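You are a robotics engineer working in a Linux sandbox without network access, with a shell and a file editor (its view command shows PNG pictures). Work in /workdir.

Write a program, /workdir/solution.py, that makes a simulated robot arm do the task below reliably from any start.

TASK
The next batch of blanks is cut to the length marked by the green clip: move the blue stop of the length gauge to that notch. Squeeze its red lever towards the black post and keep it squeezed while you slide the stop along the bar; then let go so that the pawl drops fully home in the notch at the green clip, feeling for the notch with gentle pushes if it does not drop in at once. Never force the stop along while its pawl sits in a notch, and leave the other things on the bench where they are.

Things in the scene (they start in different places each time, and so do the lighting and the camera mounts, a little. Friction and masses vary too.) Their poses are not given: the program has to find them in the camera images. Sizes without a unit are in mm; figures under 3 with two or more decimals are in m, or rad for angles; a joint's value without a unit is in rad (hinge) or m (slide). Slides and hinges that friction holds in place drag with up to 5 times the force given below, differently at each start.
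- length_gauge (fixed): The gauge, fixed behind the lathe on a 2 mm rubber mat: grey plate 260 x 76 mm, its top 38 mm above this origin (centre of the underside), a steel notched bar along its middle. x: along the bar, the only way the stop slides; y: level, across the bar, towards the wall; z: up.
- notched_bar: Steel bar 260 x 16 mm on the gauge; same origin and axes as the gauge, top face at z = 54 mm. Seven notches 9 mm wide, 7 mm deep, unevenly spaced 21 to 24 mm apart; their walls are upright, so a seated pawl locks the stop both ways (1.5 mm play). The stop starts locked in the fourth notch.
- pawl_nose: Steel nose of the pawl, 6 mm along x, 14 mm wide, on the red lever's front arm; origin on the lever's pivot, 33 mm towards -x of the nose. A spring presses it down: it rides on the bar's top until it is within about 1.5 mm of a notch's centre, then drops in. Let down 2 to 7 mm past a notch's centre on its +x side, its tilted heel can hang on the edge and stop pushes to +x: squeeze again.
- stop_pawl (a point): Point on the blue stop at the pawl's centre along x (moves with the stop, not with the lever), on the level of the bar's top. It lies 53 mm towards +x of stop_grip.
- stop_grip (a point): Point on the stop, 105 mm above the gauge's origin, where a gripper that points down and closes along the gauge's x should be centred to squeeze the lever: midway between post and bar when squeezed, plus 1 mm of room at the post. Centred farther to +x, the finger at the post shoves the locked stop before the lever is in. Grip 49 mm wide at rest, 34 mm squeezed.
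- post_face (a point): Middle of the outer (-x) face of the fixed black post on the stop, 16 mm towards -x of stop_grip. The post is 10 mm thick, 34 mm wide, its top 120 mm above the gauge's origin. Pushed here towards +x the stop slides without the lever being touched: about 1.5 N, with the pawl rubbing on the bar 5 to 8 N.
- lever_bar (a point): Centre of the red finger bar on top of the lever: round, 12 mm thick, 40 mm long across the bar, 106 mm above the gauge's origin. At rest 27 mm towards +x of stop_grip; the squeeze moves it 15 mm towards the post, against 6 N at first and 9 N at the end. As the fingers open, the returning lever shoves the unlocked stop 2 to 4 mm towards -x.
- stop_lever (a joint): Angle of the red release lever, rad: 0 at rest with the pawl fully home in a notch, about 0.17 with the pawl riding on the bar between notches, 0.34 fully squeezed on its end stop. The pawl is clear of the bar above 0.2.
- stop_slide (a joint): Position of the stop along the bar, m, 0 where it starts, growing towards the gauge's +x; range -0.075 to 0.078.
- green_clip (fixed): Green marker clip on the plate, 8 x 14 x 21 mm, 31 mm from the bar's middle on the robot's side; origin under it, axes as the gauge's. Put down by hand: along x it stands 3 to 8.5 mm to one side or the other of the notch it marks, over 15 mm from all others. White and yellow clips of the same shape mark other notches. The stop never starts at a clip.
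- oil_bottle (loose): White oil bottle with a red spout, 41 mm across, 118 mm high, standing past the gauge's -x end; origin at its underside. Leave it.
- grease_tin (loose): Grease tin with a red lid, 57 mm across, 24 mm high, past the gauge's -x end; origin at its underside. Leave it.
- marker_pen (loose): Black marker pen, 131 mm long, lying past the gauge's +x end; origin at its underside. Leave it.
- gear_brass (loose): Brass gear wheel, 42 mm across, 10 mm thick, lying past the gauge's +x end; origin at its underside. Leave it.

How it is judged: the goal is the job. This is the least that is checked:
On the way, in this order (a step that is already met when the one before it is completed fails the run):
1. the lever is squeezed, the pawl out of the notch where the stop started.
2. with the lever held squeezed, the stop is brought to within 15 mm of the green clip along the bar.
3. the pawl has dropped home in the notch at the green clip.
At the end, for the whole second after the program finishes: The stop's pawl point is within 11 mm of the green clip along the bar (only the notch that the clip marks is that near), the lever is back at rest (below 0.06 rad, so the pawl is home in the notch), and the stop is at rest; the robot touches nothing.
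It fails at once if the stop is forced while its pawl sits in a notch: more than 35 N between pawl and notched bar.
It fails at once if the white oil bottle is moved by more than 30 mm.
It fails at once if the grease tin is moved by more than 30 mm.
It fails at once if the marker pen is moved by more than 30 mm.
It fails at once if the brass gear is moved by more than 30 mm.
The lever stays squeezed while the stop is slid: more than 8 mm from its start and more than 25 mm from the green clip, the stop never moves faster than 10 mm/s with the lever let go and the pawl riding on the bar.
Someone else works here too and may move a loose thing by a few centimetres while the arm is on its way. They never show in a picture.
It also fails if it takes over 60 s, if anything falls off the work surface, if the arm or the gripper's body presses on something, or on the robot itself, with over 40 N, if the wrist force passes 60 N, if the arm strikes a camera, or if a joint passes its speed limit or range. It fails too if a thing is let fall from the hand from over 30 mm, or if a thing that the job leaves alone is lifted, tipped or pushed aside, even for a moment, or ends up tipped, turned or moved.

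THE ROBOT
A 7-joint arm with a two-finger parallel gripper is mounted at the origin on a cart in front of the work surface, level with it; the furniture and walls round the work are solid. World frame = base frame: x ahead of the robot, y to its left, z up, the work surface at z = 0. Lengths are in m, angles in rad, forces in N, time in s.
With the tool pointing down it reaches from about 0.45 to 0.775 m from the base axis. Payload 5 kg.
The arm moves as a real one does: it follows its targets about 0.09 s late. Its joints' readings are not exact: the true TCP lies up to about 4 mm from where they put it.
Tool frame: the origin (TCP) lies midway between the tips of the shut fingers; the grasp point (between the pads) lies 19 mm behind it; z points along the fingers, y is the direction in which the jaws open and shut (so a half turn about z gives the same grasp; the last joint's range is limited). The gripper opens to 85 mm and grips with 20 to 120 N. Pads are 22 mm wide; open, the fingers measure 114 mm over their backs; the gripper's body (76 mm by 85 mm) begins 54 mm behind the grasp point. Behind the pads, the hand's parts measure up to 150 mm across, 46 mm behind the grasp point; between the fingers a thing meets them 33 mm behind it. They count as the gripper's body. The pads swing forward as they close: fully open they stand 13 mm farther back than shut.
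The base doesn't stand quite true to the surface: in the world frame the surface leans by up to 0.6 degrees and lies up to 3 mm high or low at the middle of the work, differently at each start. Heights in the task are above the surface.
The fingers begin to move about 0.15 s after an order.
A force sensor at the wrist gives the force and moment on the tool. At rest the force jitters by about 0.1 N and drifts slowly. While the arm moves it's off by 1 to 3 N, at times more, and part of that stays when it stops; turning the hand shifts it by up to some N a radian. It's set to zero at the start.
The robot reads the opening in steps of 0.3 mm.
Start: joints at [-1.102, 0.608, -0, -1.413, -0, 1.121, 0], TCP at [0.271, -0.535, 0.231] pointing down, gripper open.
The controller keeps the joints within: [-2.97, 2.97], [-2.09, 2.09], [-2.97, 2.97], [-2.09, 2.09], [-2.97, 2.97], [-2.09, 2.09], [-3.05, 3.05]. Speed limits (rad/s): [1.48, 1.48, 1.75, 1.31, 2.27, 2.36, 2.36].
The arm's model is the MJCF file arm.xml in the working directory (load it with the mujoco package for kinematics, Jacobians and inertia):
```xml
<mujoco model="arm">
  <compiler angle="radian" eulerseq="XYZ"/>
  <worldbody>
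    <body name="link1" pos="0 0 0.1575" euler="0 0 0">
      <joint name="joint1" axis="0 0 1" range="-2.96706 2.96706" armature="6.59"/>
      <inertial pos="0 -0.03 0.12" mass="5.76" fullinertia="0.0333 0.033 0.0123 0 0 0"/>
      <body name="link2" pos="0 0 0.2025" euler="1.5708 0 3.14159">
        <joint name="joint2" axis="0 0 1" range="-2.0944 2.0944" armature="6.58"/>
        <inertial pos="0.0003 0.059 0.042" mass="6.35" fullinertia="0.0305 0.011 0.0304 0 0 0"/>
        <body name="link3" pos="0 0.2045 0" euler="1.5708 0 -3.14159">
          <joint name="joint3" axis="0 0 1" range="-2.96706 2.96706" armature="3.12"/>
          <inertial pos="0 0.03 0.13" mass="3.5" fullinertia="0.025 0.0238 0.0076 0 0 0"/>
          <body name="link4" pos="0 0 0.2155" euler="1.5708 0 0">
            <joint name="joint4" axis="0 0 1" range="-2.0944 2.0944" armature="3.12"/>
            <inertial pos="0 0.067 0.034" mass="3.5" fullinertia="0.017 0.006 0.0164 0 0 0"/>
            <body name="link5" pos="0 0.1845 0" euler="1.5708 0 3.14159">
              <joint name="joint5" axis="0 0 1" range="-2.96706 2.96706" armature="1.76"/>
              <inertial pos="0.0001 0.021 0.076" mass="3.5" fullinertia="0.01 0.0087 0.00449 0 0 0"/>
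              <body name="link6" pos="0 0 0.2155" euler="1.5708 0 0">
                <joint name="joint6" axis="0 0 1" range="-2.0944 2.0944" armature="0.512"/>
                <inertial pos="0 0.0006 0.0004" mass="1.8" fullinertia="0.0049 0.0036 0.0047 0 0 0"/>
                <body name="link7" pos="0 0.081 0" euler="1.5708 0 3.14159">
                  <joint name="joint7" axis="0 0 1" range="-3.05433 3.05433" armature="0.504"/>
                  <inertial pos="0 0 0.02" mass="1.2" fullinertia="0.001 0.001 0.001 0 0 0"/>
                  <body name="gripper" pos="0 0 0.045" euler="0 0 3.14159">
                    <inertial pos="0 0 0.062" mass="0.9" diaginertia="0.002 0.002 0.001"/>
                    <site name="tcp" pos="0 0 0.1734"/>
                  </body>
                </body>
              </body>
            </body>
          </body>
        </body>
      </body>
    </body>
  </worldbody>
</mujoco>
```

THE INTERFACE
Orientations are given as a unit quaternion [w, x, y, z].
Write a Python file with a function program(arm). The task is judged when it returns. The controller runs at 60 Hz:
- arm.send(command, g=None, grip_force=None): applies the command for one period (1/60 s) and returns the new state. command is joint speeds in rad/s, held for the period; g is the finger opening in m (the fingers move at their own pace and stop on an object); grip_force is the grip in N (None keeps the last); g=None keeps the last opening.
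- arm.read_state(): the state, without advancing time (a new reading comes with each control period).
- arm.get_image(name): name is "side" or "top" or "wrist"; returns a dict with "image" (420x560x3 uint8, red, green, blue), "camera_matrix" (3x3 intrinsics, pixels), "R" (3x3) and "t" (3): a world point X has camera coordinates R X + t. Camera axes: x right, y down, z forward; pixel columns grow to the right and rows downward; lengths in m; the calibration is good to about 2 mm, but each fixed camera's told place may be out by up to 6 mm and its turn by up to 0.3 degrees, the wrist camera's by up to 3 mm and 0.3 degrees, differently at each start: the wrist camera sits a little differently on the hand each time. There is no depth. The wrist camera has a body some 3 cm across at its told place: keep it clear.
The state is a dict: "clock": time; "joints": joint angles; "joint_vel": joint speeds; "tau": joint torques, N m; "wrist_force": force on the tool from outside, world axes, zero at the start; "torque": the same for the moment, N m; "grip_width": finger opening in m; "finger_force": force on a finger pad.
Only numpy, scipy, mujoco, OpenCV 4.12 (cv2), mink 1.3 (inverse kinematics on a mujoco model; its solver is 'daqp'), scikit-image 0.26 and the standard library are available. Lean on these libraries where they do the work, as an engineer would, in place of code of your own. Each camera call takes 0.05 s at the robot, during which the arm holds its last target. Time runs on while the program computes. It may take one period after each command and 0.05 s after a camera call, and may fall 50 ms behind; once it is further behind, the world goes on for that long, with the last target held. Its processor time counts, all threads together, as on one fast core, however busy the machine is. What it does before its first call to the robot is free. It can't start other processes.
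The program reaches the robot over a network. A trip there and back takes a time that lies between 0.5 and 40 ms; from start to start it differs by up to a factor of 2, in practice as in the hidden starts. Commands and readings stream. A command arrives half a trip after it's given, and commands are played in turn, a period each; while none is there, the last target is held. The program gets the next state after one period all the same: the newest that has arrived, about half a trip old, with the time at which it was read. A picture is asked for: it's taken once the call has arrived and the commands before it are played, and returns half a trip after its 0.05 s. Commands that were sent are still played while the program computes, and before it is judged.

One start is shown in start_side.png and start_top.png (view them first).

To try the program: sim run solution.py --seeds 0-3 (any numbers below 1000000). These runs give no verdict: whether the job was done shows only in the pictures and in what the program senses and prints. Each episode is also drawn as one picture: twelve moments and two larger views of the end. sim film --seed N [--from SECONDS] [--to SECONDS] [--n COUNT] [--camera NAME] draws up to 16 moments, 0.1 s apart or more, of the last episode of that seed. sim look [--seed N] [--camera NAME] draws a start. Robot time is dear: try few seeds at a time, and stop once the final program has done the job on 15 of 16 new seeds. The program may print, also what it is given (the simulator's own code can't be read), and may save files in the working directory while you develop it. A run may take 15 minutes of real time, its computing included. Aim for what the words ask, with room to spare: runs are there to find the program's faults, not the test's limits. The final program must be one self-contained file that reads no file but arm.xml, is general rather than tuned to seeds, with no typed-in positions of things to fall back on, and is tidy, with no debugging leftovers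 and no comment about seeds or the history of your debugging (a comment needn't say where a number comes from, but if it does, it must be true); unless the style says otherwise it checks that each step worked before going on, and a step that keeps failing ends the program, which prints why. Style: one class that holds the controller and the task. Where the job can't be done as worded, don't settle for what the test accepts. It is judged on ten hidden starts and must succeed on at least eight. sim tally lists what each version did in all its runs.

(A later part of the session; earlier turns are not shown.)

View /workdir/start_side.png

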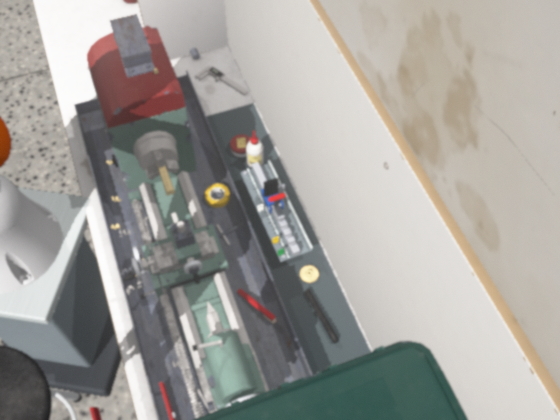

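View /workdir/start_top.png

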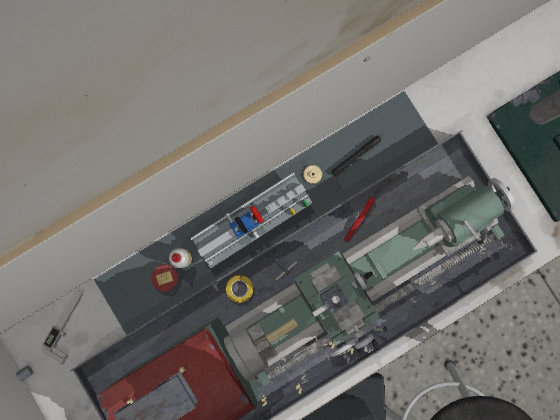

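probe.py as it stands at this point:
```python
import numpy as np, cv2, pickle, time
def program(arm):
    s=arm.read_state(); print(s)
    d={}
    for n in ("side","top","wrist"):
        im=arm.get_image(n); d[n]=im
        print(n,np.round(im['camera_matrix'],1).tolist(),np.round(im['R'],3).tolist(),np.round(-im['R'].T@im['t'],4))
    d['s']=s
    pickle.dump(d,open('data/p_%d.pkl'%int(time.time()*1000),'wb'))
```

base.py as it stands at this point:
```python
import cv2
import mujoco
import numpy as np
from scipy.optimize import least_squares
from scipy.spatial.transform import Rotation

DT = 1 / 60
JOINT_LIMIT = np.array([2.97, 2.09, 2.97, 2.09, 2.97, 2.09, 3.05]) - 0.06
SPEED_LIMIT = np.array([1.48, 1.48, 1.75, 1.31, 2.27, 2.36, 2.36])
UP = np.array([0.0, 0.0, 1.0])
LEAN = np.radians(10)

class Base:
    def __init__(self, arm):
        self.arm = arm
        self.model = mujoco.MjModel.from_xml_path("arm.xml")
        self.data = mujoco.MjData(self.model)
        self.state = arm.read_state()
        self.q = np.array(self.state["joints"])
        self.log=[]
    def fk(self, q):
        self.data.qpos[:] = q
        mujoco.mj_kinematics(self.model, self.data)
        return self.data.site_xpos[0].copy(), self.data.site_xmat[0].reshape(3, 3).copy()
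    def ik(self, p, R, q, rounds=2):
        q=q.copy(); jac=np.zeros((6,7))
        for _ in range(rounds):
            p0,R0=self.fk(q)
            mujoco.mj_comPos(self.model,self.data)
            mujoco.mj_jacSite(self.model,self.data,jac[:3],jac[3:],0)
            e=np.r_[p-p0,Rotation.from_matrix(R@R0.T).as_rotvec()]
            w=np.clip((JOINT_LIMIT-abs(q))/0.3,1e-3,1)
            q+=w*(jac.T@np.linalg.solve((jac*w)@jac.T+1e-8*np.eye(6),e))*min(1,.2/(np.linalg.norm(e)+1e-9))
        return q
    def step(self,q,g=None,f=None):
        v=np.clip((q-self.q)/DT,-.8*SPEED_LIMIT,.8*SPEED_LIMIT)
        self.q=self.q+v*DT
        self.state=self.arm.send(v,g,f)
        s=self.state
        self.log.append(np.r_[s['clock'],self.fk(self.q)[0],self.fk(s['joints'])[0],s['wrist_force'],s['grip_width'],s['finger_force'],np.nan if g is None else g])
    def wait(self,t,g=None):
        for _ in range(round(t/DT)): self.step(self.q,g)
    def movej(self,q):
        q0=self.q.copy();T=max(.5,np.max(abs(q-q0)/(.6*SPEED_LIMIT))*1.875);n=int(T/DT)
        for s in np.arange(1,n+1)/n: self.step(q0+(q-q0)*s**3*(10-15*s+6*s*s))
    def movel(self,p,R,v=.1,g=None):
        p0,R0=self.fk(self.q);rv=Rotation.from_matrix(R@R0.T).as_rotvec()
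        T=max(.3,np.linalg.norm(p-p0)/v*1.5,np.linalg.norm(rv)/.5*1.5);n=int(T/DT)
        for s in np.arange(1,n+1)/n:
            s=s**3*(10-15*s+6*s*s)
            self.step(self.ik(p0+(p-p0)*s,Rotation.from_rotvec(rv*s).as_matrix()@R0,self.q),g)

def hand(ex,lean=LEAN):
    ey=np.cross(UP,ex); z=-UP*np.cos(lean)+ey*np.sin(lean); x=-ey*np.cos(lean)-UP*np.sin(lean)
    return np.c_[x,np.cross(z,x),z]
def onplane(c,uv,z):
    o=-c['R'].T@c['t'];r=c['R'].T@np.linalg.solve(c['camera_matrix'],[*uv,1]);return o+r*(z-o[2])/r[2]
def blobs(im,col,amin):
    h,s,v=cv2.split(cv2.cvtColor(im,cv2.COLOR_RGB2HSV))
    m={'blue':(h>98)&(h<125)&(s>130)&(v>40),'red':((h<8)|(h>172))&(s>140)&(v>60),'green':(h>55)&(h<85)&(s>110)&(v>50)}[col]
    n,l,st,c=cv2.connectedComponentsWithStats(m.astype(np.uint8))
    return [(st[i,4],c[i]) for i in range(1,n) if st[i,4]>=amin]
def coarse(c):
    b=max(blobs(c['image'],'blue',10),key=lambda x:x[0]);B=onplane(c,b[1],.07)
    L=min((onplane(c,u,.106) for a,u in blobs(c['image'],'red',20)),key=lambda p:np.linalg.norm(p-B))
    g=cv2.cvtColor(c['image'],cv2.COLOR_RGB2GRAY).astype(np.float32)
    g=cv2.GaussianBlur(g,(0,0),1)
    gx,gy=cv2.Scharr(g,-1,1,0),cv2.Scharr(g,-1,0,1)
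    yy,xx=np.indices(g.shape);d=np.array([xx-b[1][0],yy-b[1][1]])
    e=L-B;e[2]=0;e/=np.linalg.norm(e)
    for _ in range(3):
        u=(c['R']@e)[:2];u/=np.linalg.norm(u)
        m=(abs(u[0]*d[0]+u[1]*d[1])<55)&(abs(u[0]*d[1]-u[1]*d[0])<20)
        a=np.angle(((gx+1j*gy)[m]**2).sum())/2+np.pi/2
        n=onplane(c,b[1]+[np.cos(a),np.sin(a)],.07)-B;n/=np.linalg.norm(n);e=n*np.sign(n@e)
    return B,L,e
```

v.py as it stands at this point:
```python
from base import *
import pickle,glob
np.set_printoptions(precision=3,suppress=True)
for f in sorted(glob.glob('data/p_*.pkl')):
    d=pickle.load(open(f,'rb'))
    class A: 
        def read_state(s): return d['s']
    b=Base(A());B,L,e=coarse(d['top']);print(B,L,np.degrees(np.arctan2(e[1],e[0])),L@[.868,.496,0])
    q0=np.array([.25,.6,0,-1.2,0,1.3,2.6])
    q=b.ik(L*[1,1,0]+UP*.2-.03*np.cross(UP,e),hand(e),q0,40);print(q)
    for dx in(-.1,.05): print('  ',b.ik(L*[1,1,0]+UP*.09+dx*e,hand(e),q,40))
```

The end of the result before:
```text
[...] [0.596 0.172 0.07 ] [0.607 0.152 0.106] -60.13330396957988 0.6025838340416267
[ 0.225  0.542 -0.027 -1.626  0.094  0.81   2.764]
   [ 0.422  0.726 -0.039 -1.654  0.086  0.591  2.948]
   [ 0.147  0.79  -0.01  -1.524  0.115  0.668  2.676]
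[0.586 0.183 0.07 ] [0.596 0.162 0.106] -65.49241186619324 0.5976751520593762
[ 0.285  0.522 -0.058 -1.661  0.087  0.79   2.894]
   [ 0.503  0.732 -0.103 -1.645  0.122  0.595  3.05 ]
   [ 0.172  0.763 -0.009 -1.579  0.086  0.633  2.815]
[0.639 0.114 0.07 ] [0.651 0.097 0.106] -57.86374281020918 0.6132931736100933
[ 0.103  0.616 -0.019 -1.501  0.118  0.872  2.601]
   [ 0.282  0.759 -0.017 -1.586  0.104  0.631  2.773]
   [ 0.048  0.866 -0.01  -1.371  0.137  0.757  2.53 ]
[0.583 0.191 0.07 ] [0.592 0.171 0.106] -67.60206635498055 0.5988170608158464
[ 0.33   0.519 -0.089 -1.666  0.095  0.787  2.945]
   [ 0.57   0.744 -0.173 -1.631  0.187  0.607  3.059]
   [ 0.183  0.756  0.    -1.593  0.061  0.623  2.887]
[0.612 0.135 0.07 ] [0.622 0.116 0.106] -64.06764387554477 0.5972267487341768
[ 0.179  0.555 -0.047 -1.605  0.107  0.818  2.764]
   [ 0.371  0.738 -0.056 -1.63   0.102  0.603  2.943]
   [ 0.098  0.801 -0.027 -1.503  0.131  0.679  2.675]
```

```bash
cd /workdir; python - <<'E'
import re
s=open('base.py').read()
a=s.index('    def ik(');b=s.index('    def step(')
s=s[:a]+'''    def ik(self, p, R, q, rounds=2):
        self.config.update(q)
        self.task.set_target(mink.SE3.from_rotation_and_translation(mink.SO3.from_matrix(R), p))
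        for _ in range(rounds):
            v = mink.solve_ik(self.config, [self.task, self.posture], 1.0, "daqp", damping=1e-6, limits=self.limits)
            self.config.integrate_inplace(v, 1.0)
        return self.config.q
'''+s[b:]
s=s.replace("import mujoco\n","import mink\nimport mujoco\n").replace("        self.log=[]\n","""        self.log=[]
        self.config=mink.Configuration(self.model)
        self.task=mink.FrameTask("tcp","site",1.0,0.3)
        self.posture=mink.PostureTask(self.model,[0,0,.1,0,0,0,0])
        self.posture.set_target(np.array([0,0,-.5,0,0,0,0]))
        self.limits=[mink.ConfigurationLimit(self.model,min_distance_from_limits=.05)]
""")
open('base.py','w').write(s)
E
sed -i 's/q0=np.array(\[.25,.6,0,/q0=np.array([.45,.6,-.5,/' v.py; python v.py
cat > p2.txt <<'E'
def program(arm):
    import pickle
    b=Base(arm);top=arm.get_image('top');B,L,e=coarse(top);ey=np.cross(UP,e);L0=L*[1,1,0]
    p,R=b.fk(b.q)
    b.movel(p*[.88,.88,0]+UP*.36,R,.3)
    q=b.ik(L0+UP*.33-.07*ey,hand(e),np.array([.45,.6,-.5,-1.2,0,1.3,2.6]),40)
    b.movej(q)
    out=[]
    for dx,dy,z in[(0,-.03,.22),(.04,-.015,.16),(-.03,-.015,.16)]:
        b.movel(L0+UP*z+dx*e+dy*ey,hand(e),.15);b.wait(.4)
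        im=arm.get_image('wrist');out.append((im,b.state))
    pickle.dump(dict(top=top,w=out,log=np.array(b.log),side=arm.get_image('side')),open('data/w_%d.pkl'%int(L[1]*1e4),'wb'))
    print(L,b.state['wrist_force'])
E
cat base.py p2.txt > probe.py; sim run probe.py --seeds 0-1
```

```text
[0.626 0.138 0.07 ] [0.635 0.117 0.106] -67.74248883111794 0.6093253761124473
[ 0.499  0.629 -0.5   -1.566  0.439  0.881  2.6  ]
   [ 0.67   0.832 -0.5   -1.566  0.585  0.711  2.672]
   [ 0.404  0.879 -0.5   -1.47   0.629  0.781  2.416]
[0.596 0.172 0.07 ] [0.607 0.152 0.106] -60.13330396957988 0.6025838340416267
[ 0.562  0.592 -0.5   -1.626  0.444  0.863  2.508]
   [ 0.746  0.788 -0.5   -1.654  0.611  0.674  2.563]
   [ 0.47   0.852 -0.5   -1.524  0.648  0.765  2.314]
[0.586 0.183 0.07 ] [0.596 0.162 0.106] -65.49241186619324 0.5976751520593762
[ 0.605  0.57  -0.5   -1.661  0.412  0.835  2.652]
   [ 0.779  0.792 -0.5   -1.645  0.578  0.668  2.716]
   [ 0.505  0.825 -0.5   -1.579  0.632  0.725  2.43 ]
[0.639 0.114 0.07 ] [0.651 0.097 0.106] -57.86374281020918 0.6132931736100933
[ 0.424  0.667 -0.5   -1.501  0.489  0.934  2.348]
   [ 0.61   0.822 -0.5   -1.586  0.638  0.725  2.396]
   [ 0.343  0.927 -0.5   -1.371  0.655  0.855  2.211]
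[0.583 0.191 0.07 ] [0.592 0.171 0.106] -67.60206635498055 0.5988170608158464
[ 0.628  0.566 -0.5   -1.666  0.398  0.829  2.719]
   [ 0.796  0.799 -0.5   -1.631  0.563  0.671  2.786]
   [ 0.525  0.818 -0.5   -1.593  0.622  0.712  2.488]
[0.612 0.135 0.07 ] [0.622 0.116 0.106] -64.06764387554477 0.5972267487341768
[ 0.498  0.605 -0.5   -1.605  0.446  0.871  2.518]
   [ 0.679  0.8   -0.5   -1.63   0.607  0.685  2.577]
   [ 0.406  0.863 -0.5   -1.503  0.644  0.774  2.33 ]
seed 0: ran (9.47 s)
  peaks (forces smoothed over 0.04 s; joint_speed as a share of its limit): {'wrist_N': 12.68, 'joint_speed': 0.8}
  printed:
    [0.65139959 0.0965289  0.106     ] [ 1.50917212 -1.78408582  0.15661959]
seed 1: ran (9.72 s)
  peaks (forces smoothed over 0.04 s; joint_speed as a share of its limit): {'wrist_N': 12.66, 'joint_speed': 0.8}
  printed:
    [0.6071765  0.15232789 0.106     ] [-1.53819134 -0.0394822  -0.1454127 ]
seed 0 drawn, picture: /workdir/pics/film_8_0.png
seed 1 drawn, picture: /workdir/pics/film_8_1.png
2 run
```

```bash
cd /workdir; cat > v.py <<'E'
import pickle,glob,cv2,numpy as np
for i,f in enumerate(sorted(glob.glob('data/w_*.pkl'))):
    d=pickle.load(open(f,'rb'))
    ims=[cv2.resize(w['image'][:330],None,fx=2,fy=2,interpolation=cv2.INTER_CUBIC) for w,s in d['w']]
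    cv2.imwrite('w%d.png'%i,np.vstack(ims)[...,::-1])
    l=d['log'];k=np.argmax(np.linalg.norm(l[:,7:10],axis=1));print(f,l[k].round(3),(l[-1,1:4]-l[-1,4:7]))
E
python v.py
```

View /workdir/pics/film_8_0.png

View /workdir/w0.png

View /workdir/w1.png

```text
data/w_1523.pkl [ 0.1    0.282 -0.512  0.204  0.272 -0.532  0.228 -5.024 -3.254 15.411
  0.085  0.       nan] [-6.10324227e-07 -1.94872147e-07 -1.56999189e-05]
data/w_965.pkl [ 0.1    0.282 -0.512  0.204  0.272 -0.532  0.228 -5.478 -3.645 15.539
  0.085  0.       nan] [4.92356459e-05 1.54214526e-05 3.91634152e-05]
```

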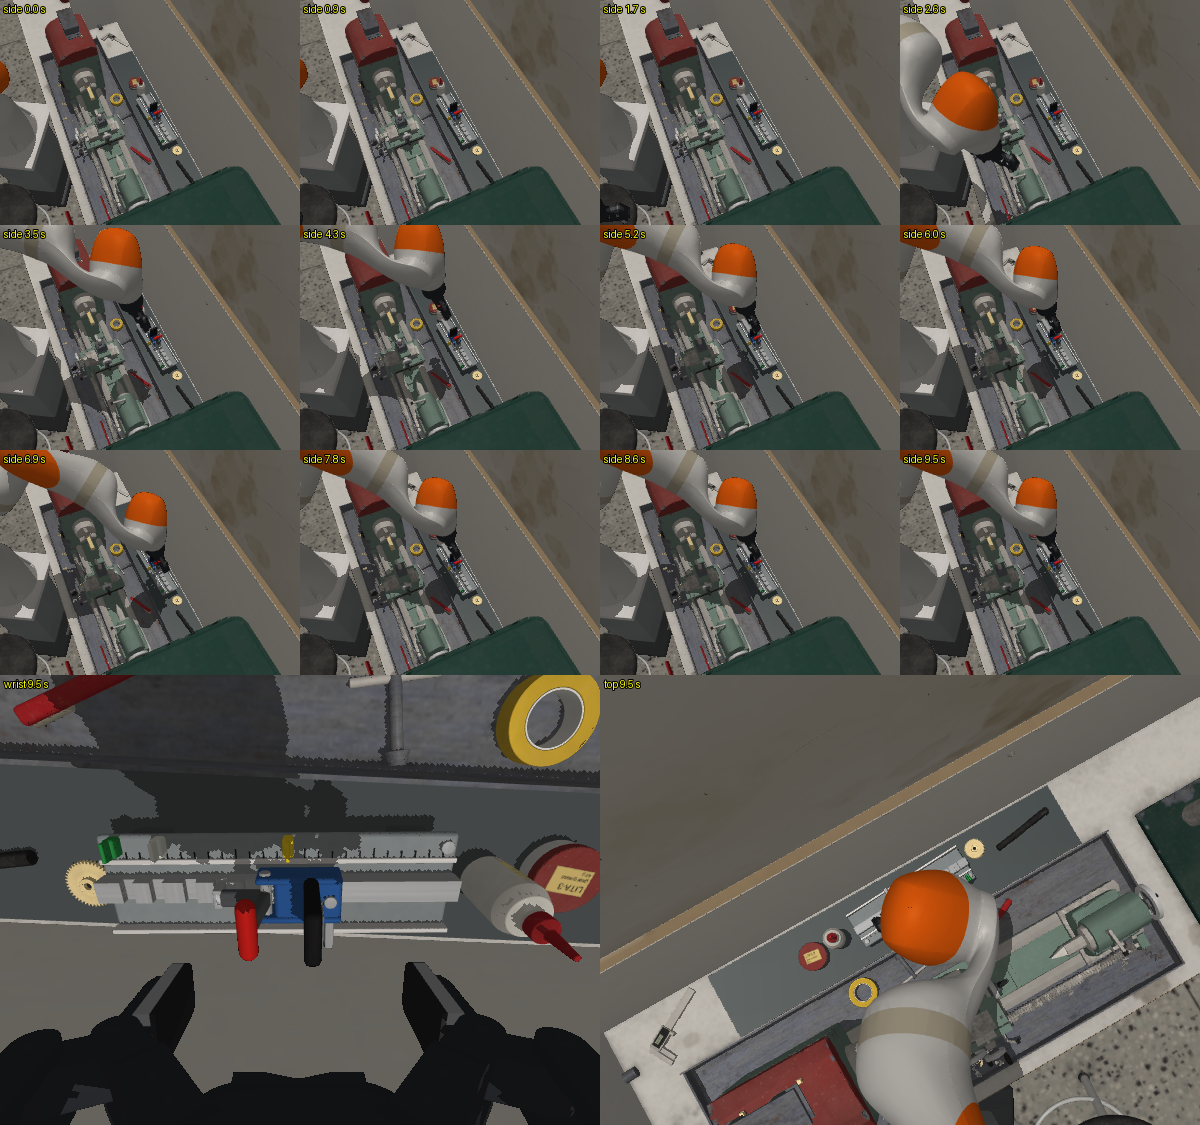

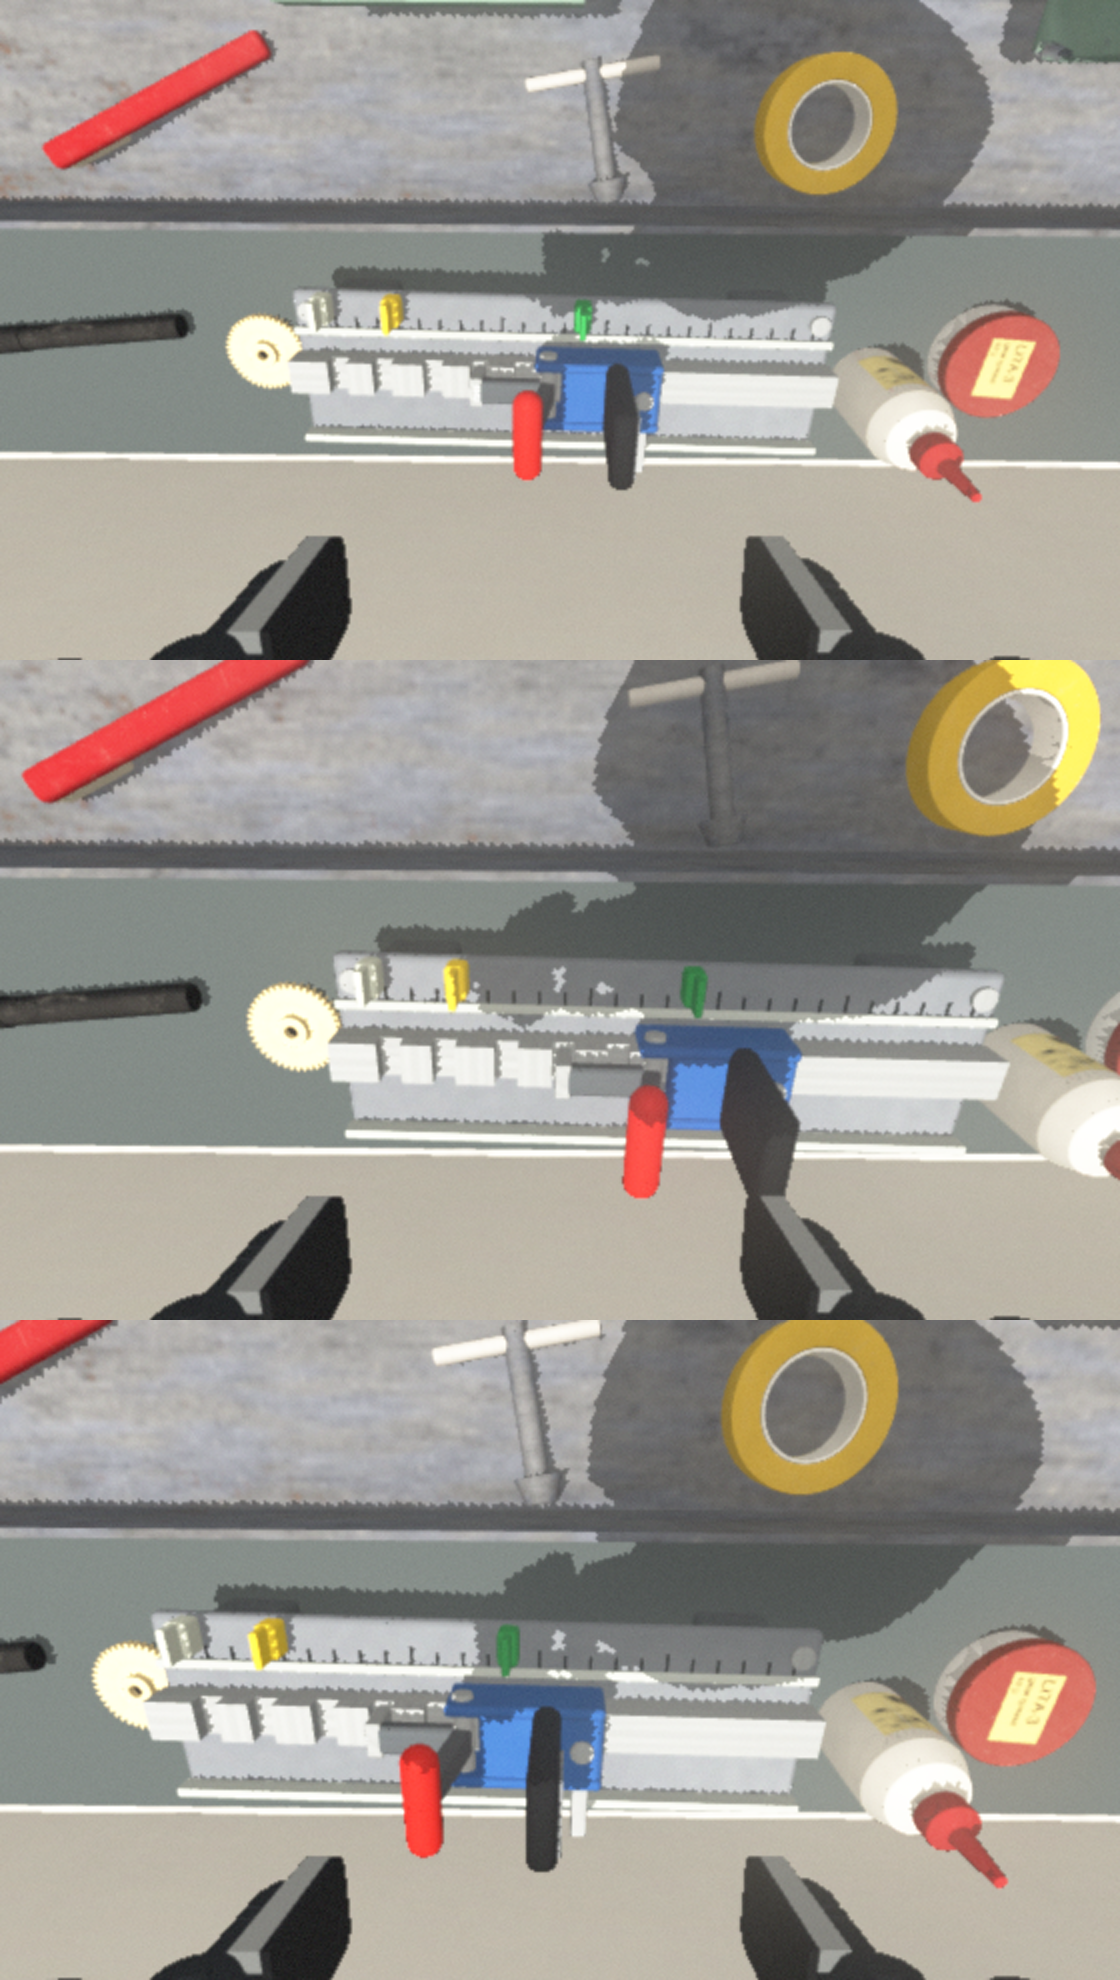

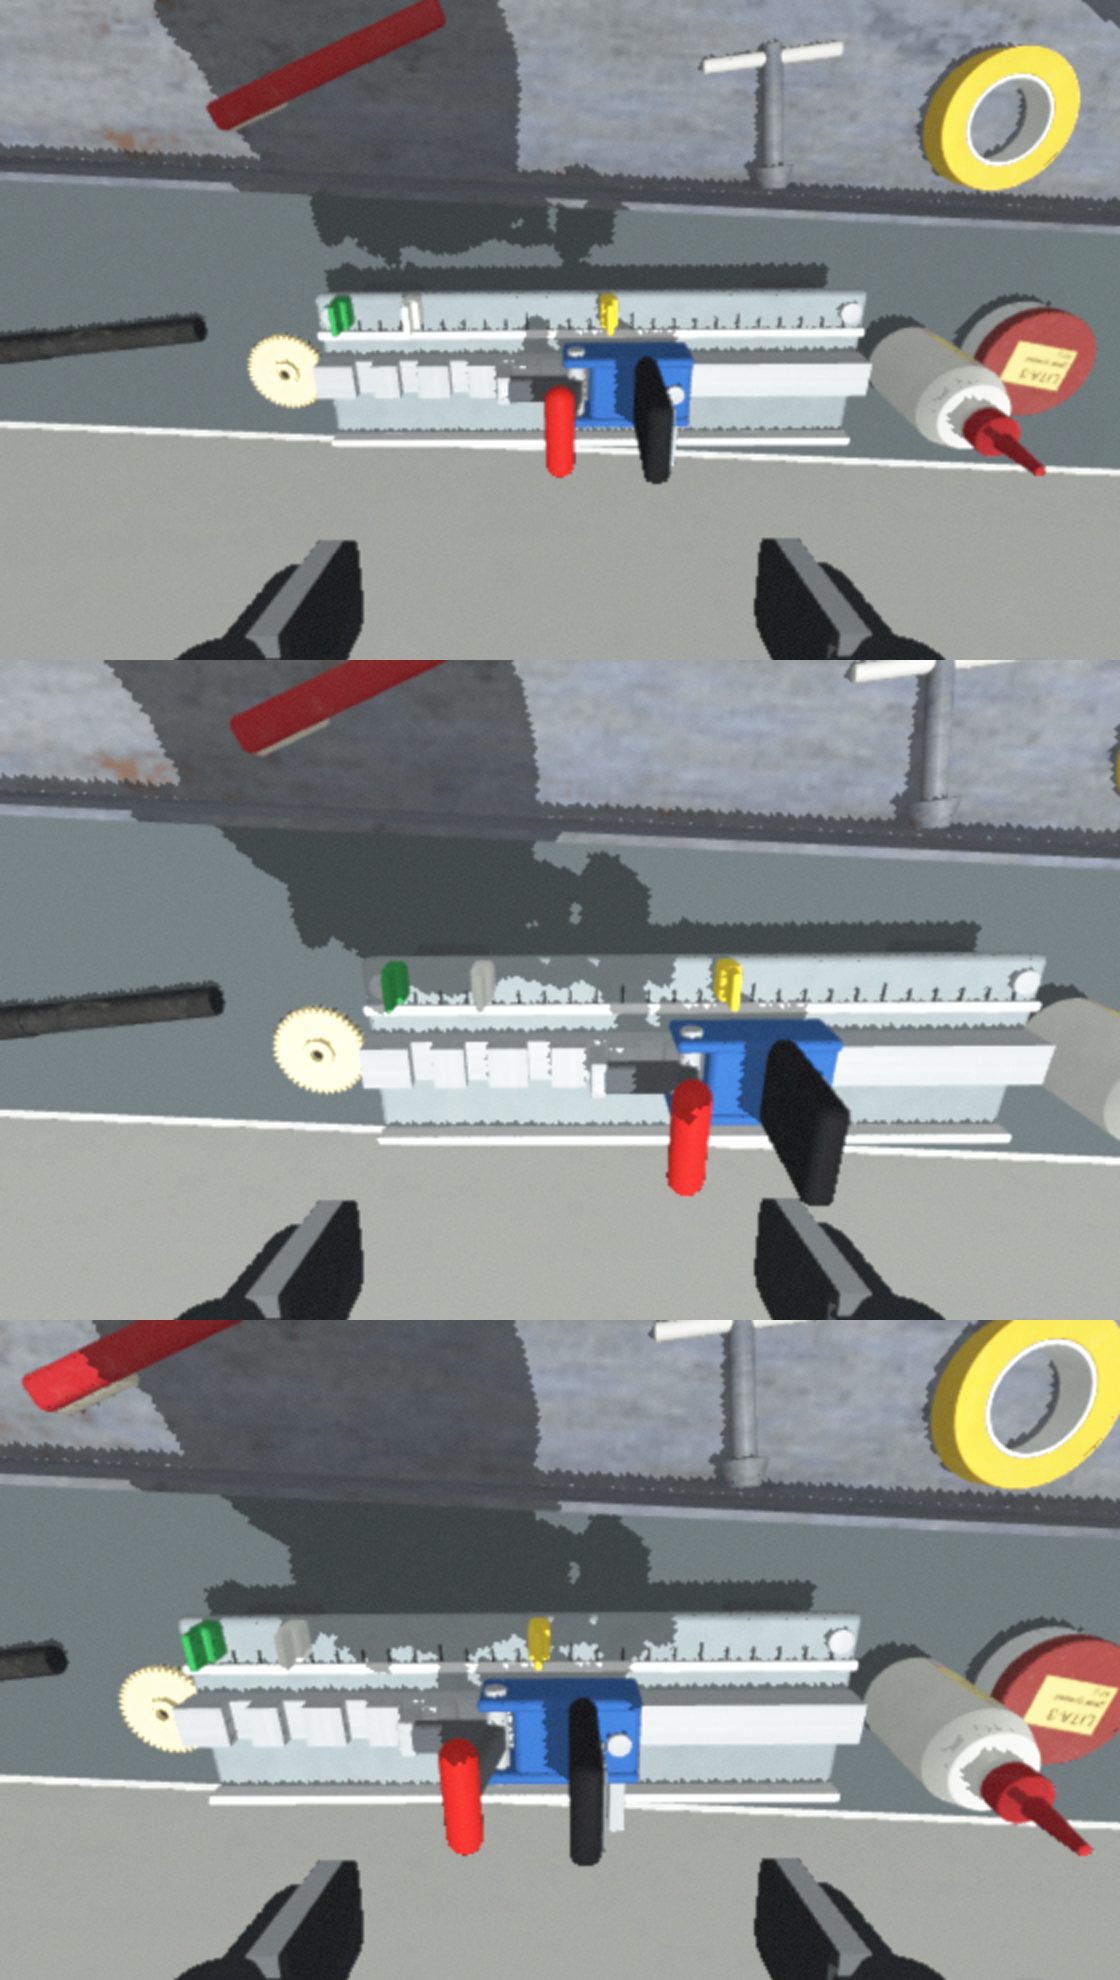

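```bash
cd /workdir; cat > solution.py <<'E'
"""Move the stop of the length gauge to the notch marked by the green clip.

The top camera finds the gauge and the wrist camera measures it. One finger is
laid on the post and stays there while the other works the lever, so that
neither squeezing nor letting go shoves the stop. If the pawl does not drop in
at once, the post is nudged towards +x until the camera sees the lever at rest.

Work near the gauge is done in its axes, with the origin under the place where
the lever's bar starts. Lengths are in m, forces in N, times in s.
"""
import cv2
import mink
import mujoco
import numpy as np
from scipy.ndimage import gaussian_filter1d
from scipy.spatial.transform import Rotation

# Robot
DT = 1 / 60
SPEED_LIMIT = np.array([1.48, 1.48, 1.75, 1.31, 2.27, 2.36, 2.36])
PAD_BEHIND_TCP = 0.019
FINGER_DELAY_TICKS = 4          # the fingers answer this much later than the arm
LEAN = np.radians(10)           # keeps the wrist away from the wall
WORK_POSTURE = np.array([0.45, 0.6, -0.5, -1.5, 0.4, 0.9, 2.5])  # elbow swung out: joint 7 stays in range
TRAVEL_HEIGHT = 0.35
SURVEY_HEIGHT = 0.175
X, Y, Z = np.eye(3)

# Gauge, with x measured from the lever's bar at rest
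LEVER_Z, BODY_Z, BAR_Z, CLIP_Z = 0.106, 0.068, 0.054, 0.0485
POST_X, PAWL_X, CLIP_Y = -0.043, 0.026, -0.031
SQUEEZED_WIDTH = 0.034
NOTCH_PITCH = (0.021, 0.024)
CLIP_OFFSET = (0.003, 0.0085)
TRAVEL = (-0.074, 0.077)

# Handling
PAD_Z = 0.110
ENTRY_WIDTH = 0.068
LET_GO_WIDTH = 0.058
GRIP_FORCE = 30.0
TOUCH_FORCE = 3.0
PUSH_FORCE = 18.0
GUARD_FORCE = 22.0
NUDGE = 0.001
HOME_TOLERANCE = 0.0013         # of the lever's bar: 0.03 rad
ATTEMPTS = 4
LAST_ATTEMPT_TIME = 45.0

# OpenCV hue range, least saturation, least value
COLOURS = {"red": (170, 188, 130, 45), "blue": (98, 125, 125, 30), "green": (55, 84, 110, 35)}


class StepFailed(Exception):
    """A step of the job did not work; the message says why."""


class GaugeSetter:
    def __init__(self, arm):
        self.arm = arm
        model = mujoco.MjModel.from_xml_path("arm.xml")
        self.config = mink.Configuration(model)
        self.tool_task = mink.FrameTask("tcp", "site", position_cost=1.0, orientation_cost=0.3)
        self.elbow_task = mink.PostureTask(model, cost=[0, 0, 0.1, 0, 0, 0, 0])
        self.limits = [mink.ConfigurationLimit(model, min_distance_from_limits=0.05)]

        self.state = arm.read_state()
        self.q = np.array(self.state["joints"])     # commanded joints
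        self.force_zero = np.zeros(3)
        self.origin, self.axes = np.zeros(3), np.eye(3)
        self.pad = None             # commanded place of the pad that works on the post
        self.width = ENTRY_WIDTH    # opening that the hand's pose is computed for
        self.clip_slide = None      # slide position that would put the pawl beside the clip
        self.body_start = None      # x of the blue body before it is touched
        self.lever_home = None      # x of the lever's bar from the blue body, pawl home

    # ---------------------------------------------------------------- motion

    def tool_pose(self, q):
        self.config.update(q)
        pose = self.config.get_transform_frame_to_world("tcp", "site")
        return pose.translation(), pose.rotation().as_matrix()

    def solve(self, position, rotation, q, rounds=2):
        """Joints near q for a tool pose, with joint 3 kept as it is in q."""
        self.config.update(q)
        self.elbow_task.set_target(q)
        self.tool_task.set_target(
            mink.SE3.from_rotation_and_translation(mink.SO3.from_matrix(rotation), position))
        for _ in range(rounds):
            change = mink.solve_ik(self.config, [self.tool_task, self.elbow_task], 1.0, "daqp",
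                                   damping=1e-6, limits=self.limits)
            self.config.integrate_inplace(change, 1.0)
        return self.config.q

    def step(self, q, opening=None):
        speed = np.clip((q - self.q) / DT, -0.8 * SPEED_LIMIT, 0.8 * SPEED_LIMIT)
        self.q = self.q + speed * DT
        self.state = self.arm.send(speed, opening, GRIP_FORCE)

    def wait(self, seconds, opening=None):
        for _ in range(round(seconds / DT)):
            self.step(self.q, opening)

    @staticmethod
    def ramp(seconds):
        """Smooth progress from 0 to 1, one value for each control period."""
        count = int(np.ceil(seconds / DT))
        return 0.5 - 0.5 * np.cos(np.pi * np.arange(1, count + 1) / count)

    def move_joints(self, q):
        start = self.q
        for s in self.ramp(max(0.8, np.max(np.abs(q - start) / SPEED_LIMIT) * 2.6)):
            self.step(start + s * (q - start))

    def force(self):
        """Force on the hand in the gauge's axes."""
        return self.axes.T @ (self.state["wrist_force"] - self.force_zero)

    def tare(self):
        self.wait(0.25)
        readings = []
        for _ in range(8):
            self.step(self.q)
            readings.append(self.state["wrist_force"])
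        self.force_zero = np.mean(readings, axis=0)

    def hand_rotation(self):
        """Jaws along the bar, fingers down, camera on the side away from the wall."""
        upright = np.column_stack([-Y, -X, -Z])
        return self.axes @ Rotation.from_rotvec(LEAN * X).as_matrix() @ upright

    def joints_for(self, pad, q, rounds=2):
        rotation = self.hand_rotation()
        swing = 0.013 * (self.width / 0.085) ** 2.5     # the pads draw back as they open
        centre = self.origin + self.axes @ (pad + X * self.width / 2)
        return self.solve(centre + rotation[:, 2] * (PAD_BEHIND_TCP + swing), rotation, q, rounds)

    def place_pad(self, pad, opening=None):
        self.pad = pad
        self.step(self.joints_for(pad, self.q), opening)

    def move_pad(self, goal, speed, limit=GUARD_FORCE):
        """Straight move. Stops and returns False if the force passes the limit."""
        start = self.pad
        for s in self.ramp(max(0.25, 1.57 * np.linalg.norm(goal - start) / speed)):
            self.place_pad(start + s * (goal - start))
            if np.linalg.norm(self.force()) > limit:
                return False
        return True

    def back_off(self, distance):
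        self.move_pad(self.pad - X * distance, 0.02, limit=np.inf)

    def give_way(self):
        """One period's shift across the bar that relieves side forces."""
        side = self.force() * [0, 1, 1]
        return np.clip(0.0004 * (side - np.clip(side, -2.0, 2.0)), -0.004, 0.004) * DT

    def set_width(self, width, speed=0.025):
        """Open or shut the jaws while the pad at the post stays where it is."""
        widths = self.width + (width - self.width) * self.ramp(1.57 * abs(width - self.width) / speed + DT)
        orders = np.r_[widths, [width] * FINGER_DELAY_TICKS]
        for order, self.width in zip(orders, np.r_[[self.width] * FINGER_DELAY_TICKS, widths]):
            shove = max(0.0, -self.force()[0] - 6.0)
            self.place_pad(self.pad + self.give_way() - X * 0.0006 * shove * DT, order)

    # ---------------------------------------------------------------- vision

    @staticmethod
    def blobs(view, colour, least_area):
        """The pixels (n x 2) of each patch of a colour, largest patch first."""
        low, high, saturation, value = COLOURS[colour]
        h, s, v = cv2.split(cv2.cvtColor(view["image"], cv2.COLOR_RGB2HSV))
        mask = ((h.astype(int) - low) % 180 <= high - low) & (s > saturation) & (v > value)
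        count, labels, stats, _ = cv2.connectedComponentsWithStats(mask.astype(np.uint8))
        areas = stats[:, cv2.CC_STAT_AREA]
        order = sorted((i for i in range(1, count) if areas[i] >= least_area), key=lambda i: -areas[i])
        return [np.argwhere(labels == i)[:, ::-1] for i in order]

    def rays(self, view, pixels):
        """Camera centre and the directions of pixels, in the gauge's axes."""
        centre = self.axes.T @ (-view["R"].T @ view["t"] - self.origin)
        pixels = np.concatenate([pixels, np.ones_like(pixels[..., :1])], axis=-1)
        return centre, pixels @ (self.axes.T @ view["R"].T @ np.linalg.inv(view["camera_matrix"])).T

    def on_level(self, view, pixels, z):
        centre, direction = self.rays(view, pixels)
        return centre + direction * (z - centre[2]) / direction[..., 2:]

    def find(self, view, colour, near, reach, least_area):
        """Pixels of the largest patch of a colour within reach (x, y) of a point."""
        for pixels in self.blobs(view, colour, least_area):
            offset = self.on_level(view, pixels.mean(axis=0), near[2]) - near
            if np.all(np.abs(offset[:2]) < reach):
                return pixels
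        raise StepFailed(f"the camera does not see the {colour} part where it should be")

    def triangulate(self, views, pixels):
        normal, right = np.zeros((3, 3)), np.zeros(3)
        for view, pixel in zip(views, pixels):
            centre, direction = self.rays(view, pixel)
            across = np.eye(3) - np.outer(direction, direction) / (direction @ direction)
            normal += across
            right += across @ centre
        return np.linalg.solve(normal, right)

    def bar_heading(self, view, span, cell):
        """Turn about z, within +-span, that lines the x axis up with the gauge's long edges."""
        grey = cv2.cvtColor(view["image"], cv2.COLOR_RGB2GRAY).astype(np.float32)
        xs, ys = np.meshgrid(np.arange(-0.13, 0.10, 2 * cell), np.arange(-0.04, 0.018, cell))
        grid = np.stack([xs, ys, np.full_like(xs, BAR_Z)], axis=-1)
        angles = np.linspace(-span, span, 61)
        scores = []
        for angle in angles:
            world = self.origin + grid @ (self.axes @ Rotation.from_rotvec(angle * Z).as_matrix()).T
            seen = (world @ view["R"].T + view["t"]) @ view["camera_matrix"].T
            strip = cv2.remap(grey, (seen[..., :2] / seen[..., 2:]).astype(np.float32), None, cv2.INTER_LINEAR)
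            scores.append(np.sum(np.diff(strip.mean(axis=1)) ** 2))
        return angles[np.argmax(gaussian_filter1d(scores, 1.5))]

    def shift_frame(self, shift, turn=0.0):
        """Move the gauge's frame; the hand's commanded place stays the same in the world."""
        rotation = Rotation.from_rotvec(turn * Z).as_matrix()
        self.origin = self.origin + self.axes @ shift
        self.axes = self.axes @ rotation
        if self.pad is not None:
            self.pad = rotation.T @ (self.pad - shift)

    def wrist_view(self, settle=0.3):
        self.wait(settle)
        return self.arm.get_image("wrist")

    def measure_stop(self, settle=0.3):
        """x of the blue body's middle, and of the lever's bar from it, with the hand at the stop."""
        view = self.wrist_view(settle)
        x = self.pad[0] - POST_X
        bar = self.find(view, "red", np.array([x, 0, LEVER_Z]), (0.035, 0.02), 100)
        body = [self.on_level(view, pixels, BODY_Z) for pixels in self.blobs(view, "blue", 40)]
        if not body:
            raise StepFailed("the wrist camera does not see the blue stop")
        body = np.vstack(body)
        flank = body[body[:, 1] < np.percentile(body[:, 1], 1) + 0.008, 0]
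        middle = np.mean(np.percentile(flank, [2, 98]))
        return middle, self.on_level(view, bar.mean(axis=0), LEVER_Z)[0] - middle

    def read_stop(self, settle=0.3):
        """Slide position, and how far the lever's bar is from rest."""
        middle, lever = self.measure_stop(settle)
        return middle - self.body_start, self.lever_home - lever

    # ------------------------------------------------------------------ task

    def locate_gauge(self):
        """Rough frame from the top camera: the blue stop with the red bar beside it."""
        for _ in range(ATTEMPTS):
            view = self.arm.get_image("top")
            bars = [self.on_level(view, p.mean(axis=0), LEVER_Z) for p in self.blobs(view, "red", 20)]
            for pixels in self.blobs(view, "blue", 8):
                body = self.on_level(view, pixels.mean(axis=0), BODY_Z)
                for bar in bars:
                    dx, dy, _ = bar - body
                    if 0.008 < np.hypot(dx, dy) < 0.05:
                        self.shift_frame(bar * [1, 1, 0], np.arctan2(dy, dx))
                        self.shift_frame(np.zeros(3), self.bar_heading(view, np.radians(30), 0.0015))
                        return
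        raise StepFailed("the top camera does not see the blue stop and its red lever")

    def approach(self):
        """Rise, then swing over the lathe to the gauge."""
        position, rotation = self.tool_pose(self.q)
        raised = position * [0.88, 0.88, 0] + Z * TRAVEL_HEIGHT
        self.move_joints(self.solve(raised, rotation, self.q, rounds=20))
        self.pad = np.array([POST_X, -0.06, TRAVEL_HEIGHT])
        self.move_joints(self.joints_for(self.pad, WORK_POSTURE, rounds=30))
        self.wait(DT, self.width)
        self.tare()

    def hover(self, x, y, z):
        if not self.move_pad(np.array([x, y, z]), 0.2):
            raise StepFailed("the hand met something above the gauge")

    def survey(self):
        """Measure the gauge's frame and the clip from three wrist pictures."""
        lever, clip = Z * LEVER_Z, np.array([PAWL_X, CLIP_Y, CLIP_Z])
        views, bars, clips = [], [], []
        for x, y, z in [(0.0, -0.03, 0.23), (0.04, -0.015, SURVEY_HEIGHT), (-0.055, -0.015, SURVEY_HEIGHT)]:
            self.hover(x, y, z)
            view = self.wrist_view()
            views.append(view)
            bars.append(self.find(view, "red", lever, (0.035, 0.035), 100).mean(axis=0))
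            self.shift_frame(self.on_level(view, bars[-1], LEVER_Z) - lever)
            clips.append(self.find(view, "green", clip, (0.10, 0.02), 30).mean(axis=0))
        shift = self.triangulate(views, bars) - lever
        if abs(shift[2]) > 0.015:
            raise StepFailed("the pictures put the lever at the wrong height")
        self.shift_frame(shift)
        turn = np.mean([self.bar_heading(view, np.radians(4), 0.0007) for view in views[1:]])
        self.shift_frame(np.zeros(3), turn)
        self.move_joints(self.joints_for(self.pad, self.q, rounds=5))
        self.clip_slide = self.triangulate(views, clips)[0] - PAWL_X
        print(f"green clip {1000 * self.clip_slide:+.1f} mm from the pawl")

    def notch_range(self):
        """Likely slide positions of the marked notch, from the notch pitch and the clip's offset."""
        rng = np.random.default_rng(0)
        notches = np.sign(self.clip_slide) * rng.uniform(*NOTCH_PITCH, (20000, 3)).cumsum(axis=1)
        offset = np.abs(notches - self.clip_slide + rng.normal(0, 0.0008, notches.shape))
        fitting = notches[(offset > CLIP_OFFSET[0]) & (offset < CLIP_OFFSET[1])]
        if len(fitting) < 20:
            raise StepFailed("the green clip is not beside any notch")
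        return np.percentile(fitting, [5, 99.5])

    def straddle(self):
        """Lower the open jaws round post and lever, and record how the untouched stop looks."""
        self.hover(POST_X - 0.009, 0.0, SURVEY_HEIGHT - 0.02)
        self.tare()
        if not self.move_pad(self.pad * [1, 1, 0] + Z * PAD_Z, 0.05, limit=10.0):
            raise StepFailed("a finger met something on the way down")
        self.body_start, self.lever_home = self.measure_stop()

    def touch_post(self, reach):
        """Bring the pad up to the post."""
        self.tare()
        start = self.pad[0]
        while self.force()[0] > -TOUCH_FORCE:
            if self.pad[0] > start + reach:
                raise StepFailed("the finger did not find the post")
            self.place_pad(self.pad + X * 0.005 * DT)
        self.back_off(0.0015)

    def is_squeezed(self):
        return abs(self.state["grip_width"] - SQUEEZED_WIDTH) < 0.0025

    def squeeze(self):
        for _ in range(2):
            self.set_width(SQUEEZED_WIDTH + 0.001)
            self.width = SQUEEZED_WIDTH
            for _ in range(30):
                self.place_pad(self.pad + self.give_way(), SQUEEZED_WIDTH - 0.006)
            if self.is_squeezed():
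                return
            width = self.state["grip_width"]
            self.set_width(LET_GO_WIDTH)
        raise StepFailed(f"the lever does not squeeze fully (jaws at {1000 * width:.1f} mm)")

    def slide_to(self, goal):
        """Carry the squeezed stop to a slide position, checked with the camera."""
        slide, _ = self.read_stop(0.1)
        for _ in range(3):
            start, distance = self.pad[0], goal - slide
            for s in self.ramp(max(0.4, 1.57 * abs(distance) / 0.04)):
                self.place_pad(self.pad * [0, 1, 1] + X * (start + s * distance) + self.give_way())
                if abs(self.force()[0]) > GUARD_FORCE or not self.is_squeezed():
                    raise StepFailed("the stop jammed or the lever slipped while sliding")
            slide, _ = self.read_stop()
            if abs(goal - slide) < 0.0007:
                return
        raise StepFailed("the stop does not follow the hand")

    def feel_for_notch(self, end):
        """Nudge the post towards +x until the pawl is home, blocked, or past the end."""
        slide, lever = self.read_stop()
        blocked, pad_end = False, self.pad[0] + end - slide + 0.004
        while lever > HOME_TOLERANCE and not blocked and slide < end and self.pad[0] < pad_end:
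            blocked = not self.move_pad(self.pad + X * NUDGE, 0.005, limit=PUSH_FORCE)
            if not blocked:
                slide, lever = self.read_stop(0.12)
                blocked = np.linalg.norm(self.force()) > PUSH_FORCE
        self.back_off(0.002)
        return (*self.read_stop(), blocked)

    def set_stop(self):
        low, high = self.notch_range()
        goal, end = low + 0.0008, high + 0.002
        reach = 0.018
        for attempt in range(ATTEMPTS):
            if attempt == 0:
                self.touch_post(reach)
            self.squeeze()
            self.slide_to(np.clip(goal, *TRAVEL))
            self.set_width(LET_GO_WIDTH)
            slide, lever, blocked = self.feel_for_notch(min(end, TRAVEL[1]))
            print(f"let go at {1000 * goal:+.1f} mm; stop now at {1000 * slide:+.1f} mm, "
                  f"lever {1000 * lever:.1f} mm from rest")
            if lever < HOME_TOLERANCE and abs(slide - self.clip_slide) < 0.011:
                return
            if self.state["clock"] > LAST_ATTEMPT_TIME:
                break
            end = self.clip_slide + 0.011
            if not blocked:
                goal = self.clip_slide - CLIP_OFFSET[1]
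            elif slide > self.clip_slide - 0.007:
                goal = slide - 0.006                        # heel hung just past the marked notch
            else:
                goal = self.clip_slide + 0.002              # heel hung on the notch before it
        raise StepFailed("the pawl did not drop home in the notch at the green clip")

    def withdraw(self):
        """Open, centre the jaws round post and lever, and rise clear."""
        if self.width < LET_GO_WIDTH:
            self.set_width(LET_GO_WIDTH)
        self.back_off(0.002)
        self.move_pad(self.pad * [1, 1, 0] + Z * SURVEY_HEIGHT, 0.08)
        self.wait(0.3)

    def run(self):
        try:
            self.locate_gauge()
            self.approach()
            self.survey()
            try:
                self.straddle()
                self.set_stop()
            finally:
                self.withdraw()
            print("done: the pawl is home in the notch at the green clip")
        except StepFailed as reason:
            print(f"stopped: {reason}")


def program(arm):
    GaugeSetter(arm).run()
E
cat > dbg.txt <<'E'

class Dbg(GaugeSetter):
    def __init__(s,arm):
        s.log=[];s.views=[];s.ev=[];s.g=.085
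        super().__init__(arm)
    def step(s,q,opening=None):
        super().step(q,opening);st=s.state
        if opening is not None:s.g=opening
        s.log.append(np.r_[st['clock'],s.pad if s.pad is not None else [0,0,0],s.force(),st['grip_width'],s.g,s.width,st['finger_force'],st['joints']])
    def wrist_view(s,settle=.3):
        v=super().wrist_view(settle);s.views.append((s.state['clock'],v,s.pad,s.origin,s.axes));return v
    def measure_stop(s,settle=.3):
        r=super().measure_stop(settle)
        if s.body_start is not None: s.ev.append('t%.1f pad %.2f slide %.2f lever %.2f F %s w %.1f'%(s.state['clock'],1e3*(s.pad[0]-POST_X),1e3*(r[0]-s.body_start),1e3*(s.lever_home-r[1]),s.force().round(1),1e3*s.state['grip_width']))
        return r
    def shift_frame(s,shift,turn=0.):
        s.ev.append('shift %s turn %.2f'%((1e3*shift).round(1),np.degrees(turn)));super().shift_frame(shift,turn)
def program(arm):
    import pickle
    d=Dbg(arm)
    try: d.run()
    finally:
        name='data/r_%d_%d.pkl'%(d.origin[1]*1e4,(d.clip_slide or 0)*1e4)
        pickle.dump(dict(log=np.array(d.log),views=d.views,ev=d.ev,top=arm.get_image('top')),open(name,'wb'))
        print(name);print('\n'.join(d.ev))
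E
cat > plot.py <<'E'
import sys,pickle,numpy as np,cv2
d=pickle.load(open(sys.argv[1],'rb'));l=d['log'];t0=float(sys.argv[2]) if len(sys.argv)>2 else 9
l=l[l[:,0]>t0];W=1500;H=260;out=[]
for cols,sc in(([1],1e3),([2,3],1e3),([4,5,6,10],1),([7,8,9],1e3)):
    im=np.full((H,W,3),255,np.uint8);y=l[:,cols]*sc
    if cols==[2,3]: y=np.clip(y-[0,110],-5,5)
    lo,hi=y.min(),y.max()+1e-6
    for v in np.linspace(lo,hi,7):
        r=int(H-10-(v-lo)/(hi-lo)*(H-25));cv2.line(im,(0,r),(W,r),(220,)*3);cv2.putText(im,'%.1f'%v,(0,r),0,.4,(0,0,0))
    X=lambda t:40+(t-l[0,0])/(l[-1,0]-l[0,0])*(W-50)
    for t in range(int(l[0,0])+1,int(l[-1,0])+1): cv2.line(im,(int(X(t)),0),(int(X(t)),H),(220,)*3);cv2.putText(im,str(t),(int(X(t)),10),0,.4,(0,0,0))
    for k,c in zip(range(len(cols)),[(0,0,255),(0,160,0),(255,0,0),(0,0,0)]):
        cv2.polylines(im,[np.c_[X(l[:,0]),H-10-(y[:,k]-lo)/(hi-lo)*(H-25)].astype(np.int32)],0,c)
    out.append(im)
cv2.imwrite('p.png',np.vstack(out))
v=d['views'][3:];v=[v[i] for i in np.unique(np.linspace(0,len(v)-1,6).astype(int))]
v=[cv2.putText(cv2.resize(x[1]['image'][100:380,110:450],None,fx=1.8,fy=1.8),'%.1f'%x[0],(5,20),0,.7,(255,255,0),2) for x in v]
v+=[v[0]*0]*(6-len(v));cv2.imwrite('v.png',np.vstack([np.hstack(v[:3]),np.hstack(v[3:])])[...,::-1])
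E
cat solution.py dbg.txt > dev.py; sim run dev.py --seeds 0
```

```text
seed 0: ran (34.36 s)
  peaks (forces smoothed over 0.04 s; joint_speed as a share of its limit): {'wrist_N': 14.43, 'joint_speed': 0.6}
  printed:
    green clip +74.4 mm from the pawl
    let go at +66.7 mm; stop now at +73.9 mm, lever 8.4 mm from rest
    let go at +65.9 mm; stop now at +67.0 mm, lever 0.2 mm from rest
    done: the pawl is home in the notch at the green clip
    data/r_951_743.pkl
    shift [651.2  96.4   0. ] turn -56.51
    shift [0. 0. 0.] turn -1.00
    shift [-1.4  1.5 -0. ] turn 0.00
    shift [-2.2  0.9 -0. ] turn 0.00
    shift [ 4.6 -0.7 -0. ] turn 0.00
    shift [-1.2 -4.3  7.7] turn 0.00
    shift [0. 0. 0.] turn 0.00
    t15.9 pad -0.50 slide -0.96 lever 14.53 F [2.5 1.  0.7] w 32.6
    t19.0 pad 67.20 slide 65.64 lever 14.46 F [-6.9  2.  -2.2] w 32.6
    t19.7 pad 68.31 slide 66.77 lever 14.49 F [-6.8  2.1 -2.1] w 32.6
    t21.7 pad 68.24 slide 67.89 lever 7.32 F [-3.4  2.  -2.5] w 57.9
    t22.2 pad 69.24 slide 68.00 lever 7.39 F [-10.9   0.5   1. ] w 57.9
    t22.6 pad 70.24 slide 69.12 lever 7.67 F [-10.9   0.5   0.9] w 57.9
    t23.1 pad 71.24 slide 69.95 lever 7.77 F [-11.    0.5   1.1] w 57.9
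    t23.6 pad 72.24 slide 71.07 lever 8.11 F [-11.3   0.7   0.9] w 57.9
    t24.1 pad 73.24 slide 71.91 lever 8.24 F [-11.5   0.7   0.7] w 57.9
    t24.6 pad 74.24 slide 72.89 lever 8.44 F [-11.8   0.7   0.8] w 57.9
    t25.1 pad 75.24 slide 74.13 lever 8.50 F [-9.3  1.3 -0.4] w 57.9
    t25.7 pad 73.24 slide 73.90 lever 8.42 F [-0.2  0.  -0.2] w 57.9
    t27.8 pad 73.24 slide 72.67 lever 14.46 F [ 2.2 -0.1  1.1] w 32.6
    t28.6 pad 66.47 slide 66.50 lever 14.62 F [ 6.8  0.2 -0.2] w 32.6
    t30.5 pad 66.47 slide 67.32 lever 0.39 F [-0.2  0.1  0. ] w 57.9
    t31.1 pad 64.47 slide 67.01 lever 0.16 F [-0.1 -0.   0.1] w 57.9
seed 0 drawn, picture: /workdir/pics/film_9_0.png
1 run
```

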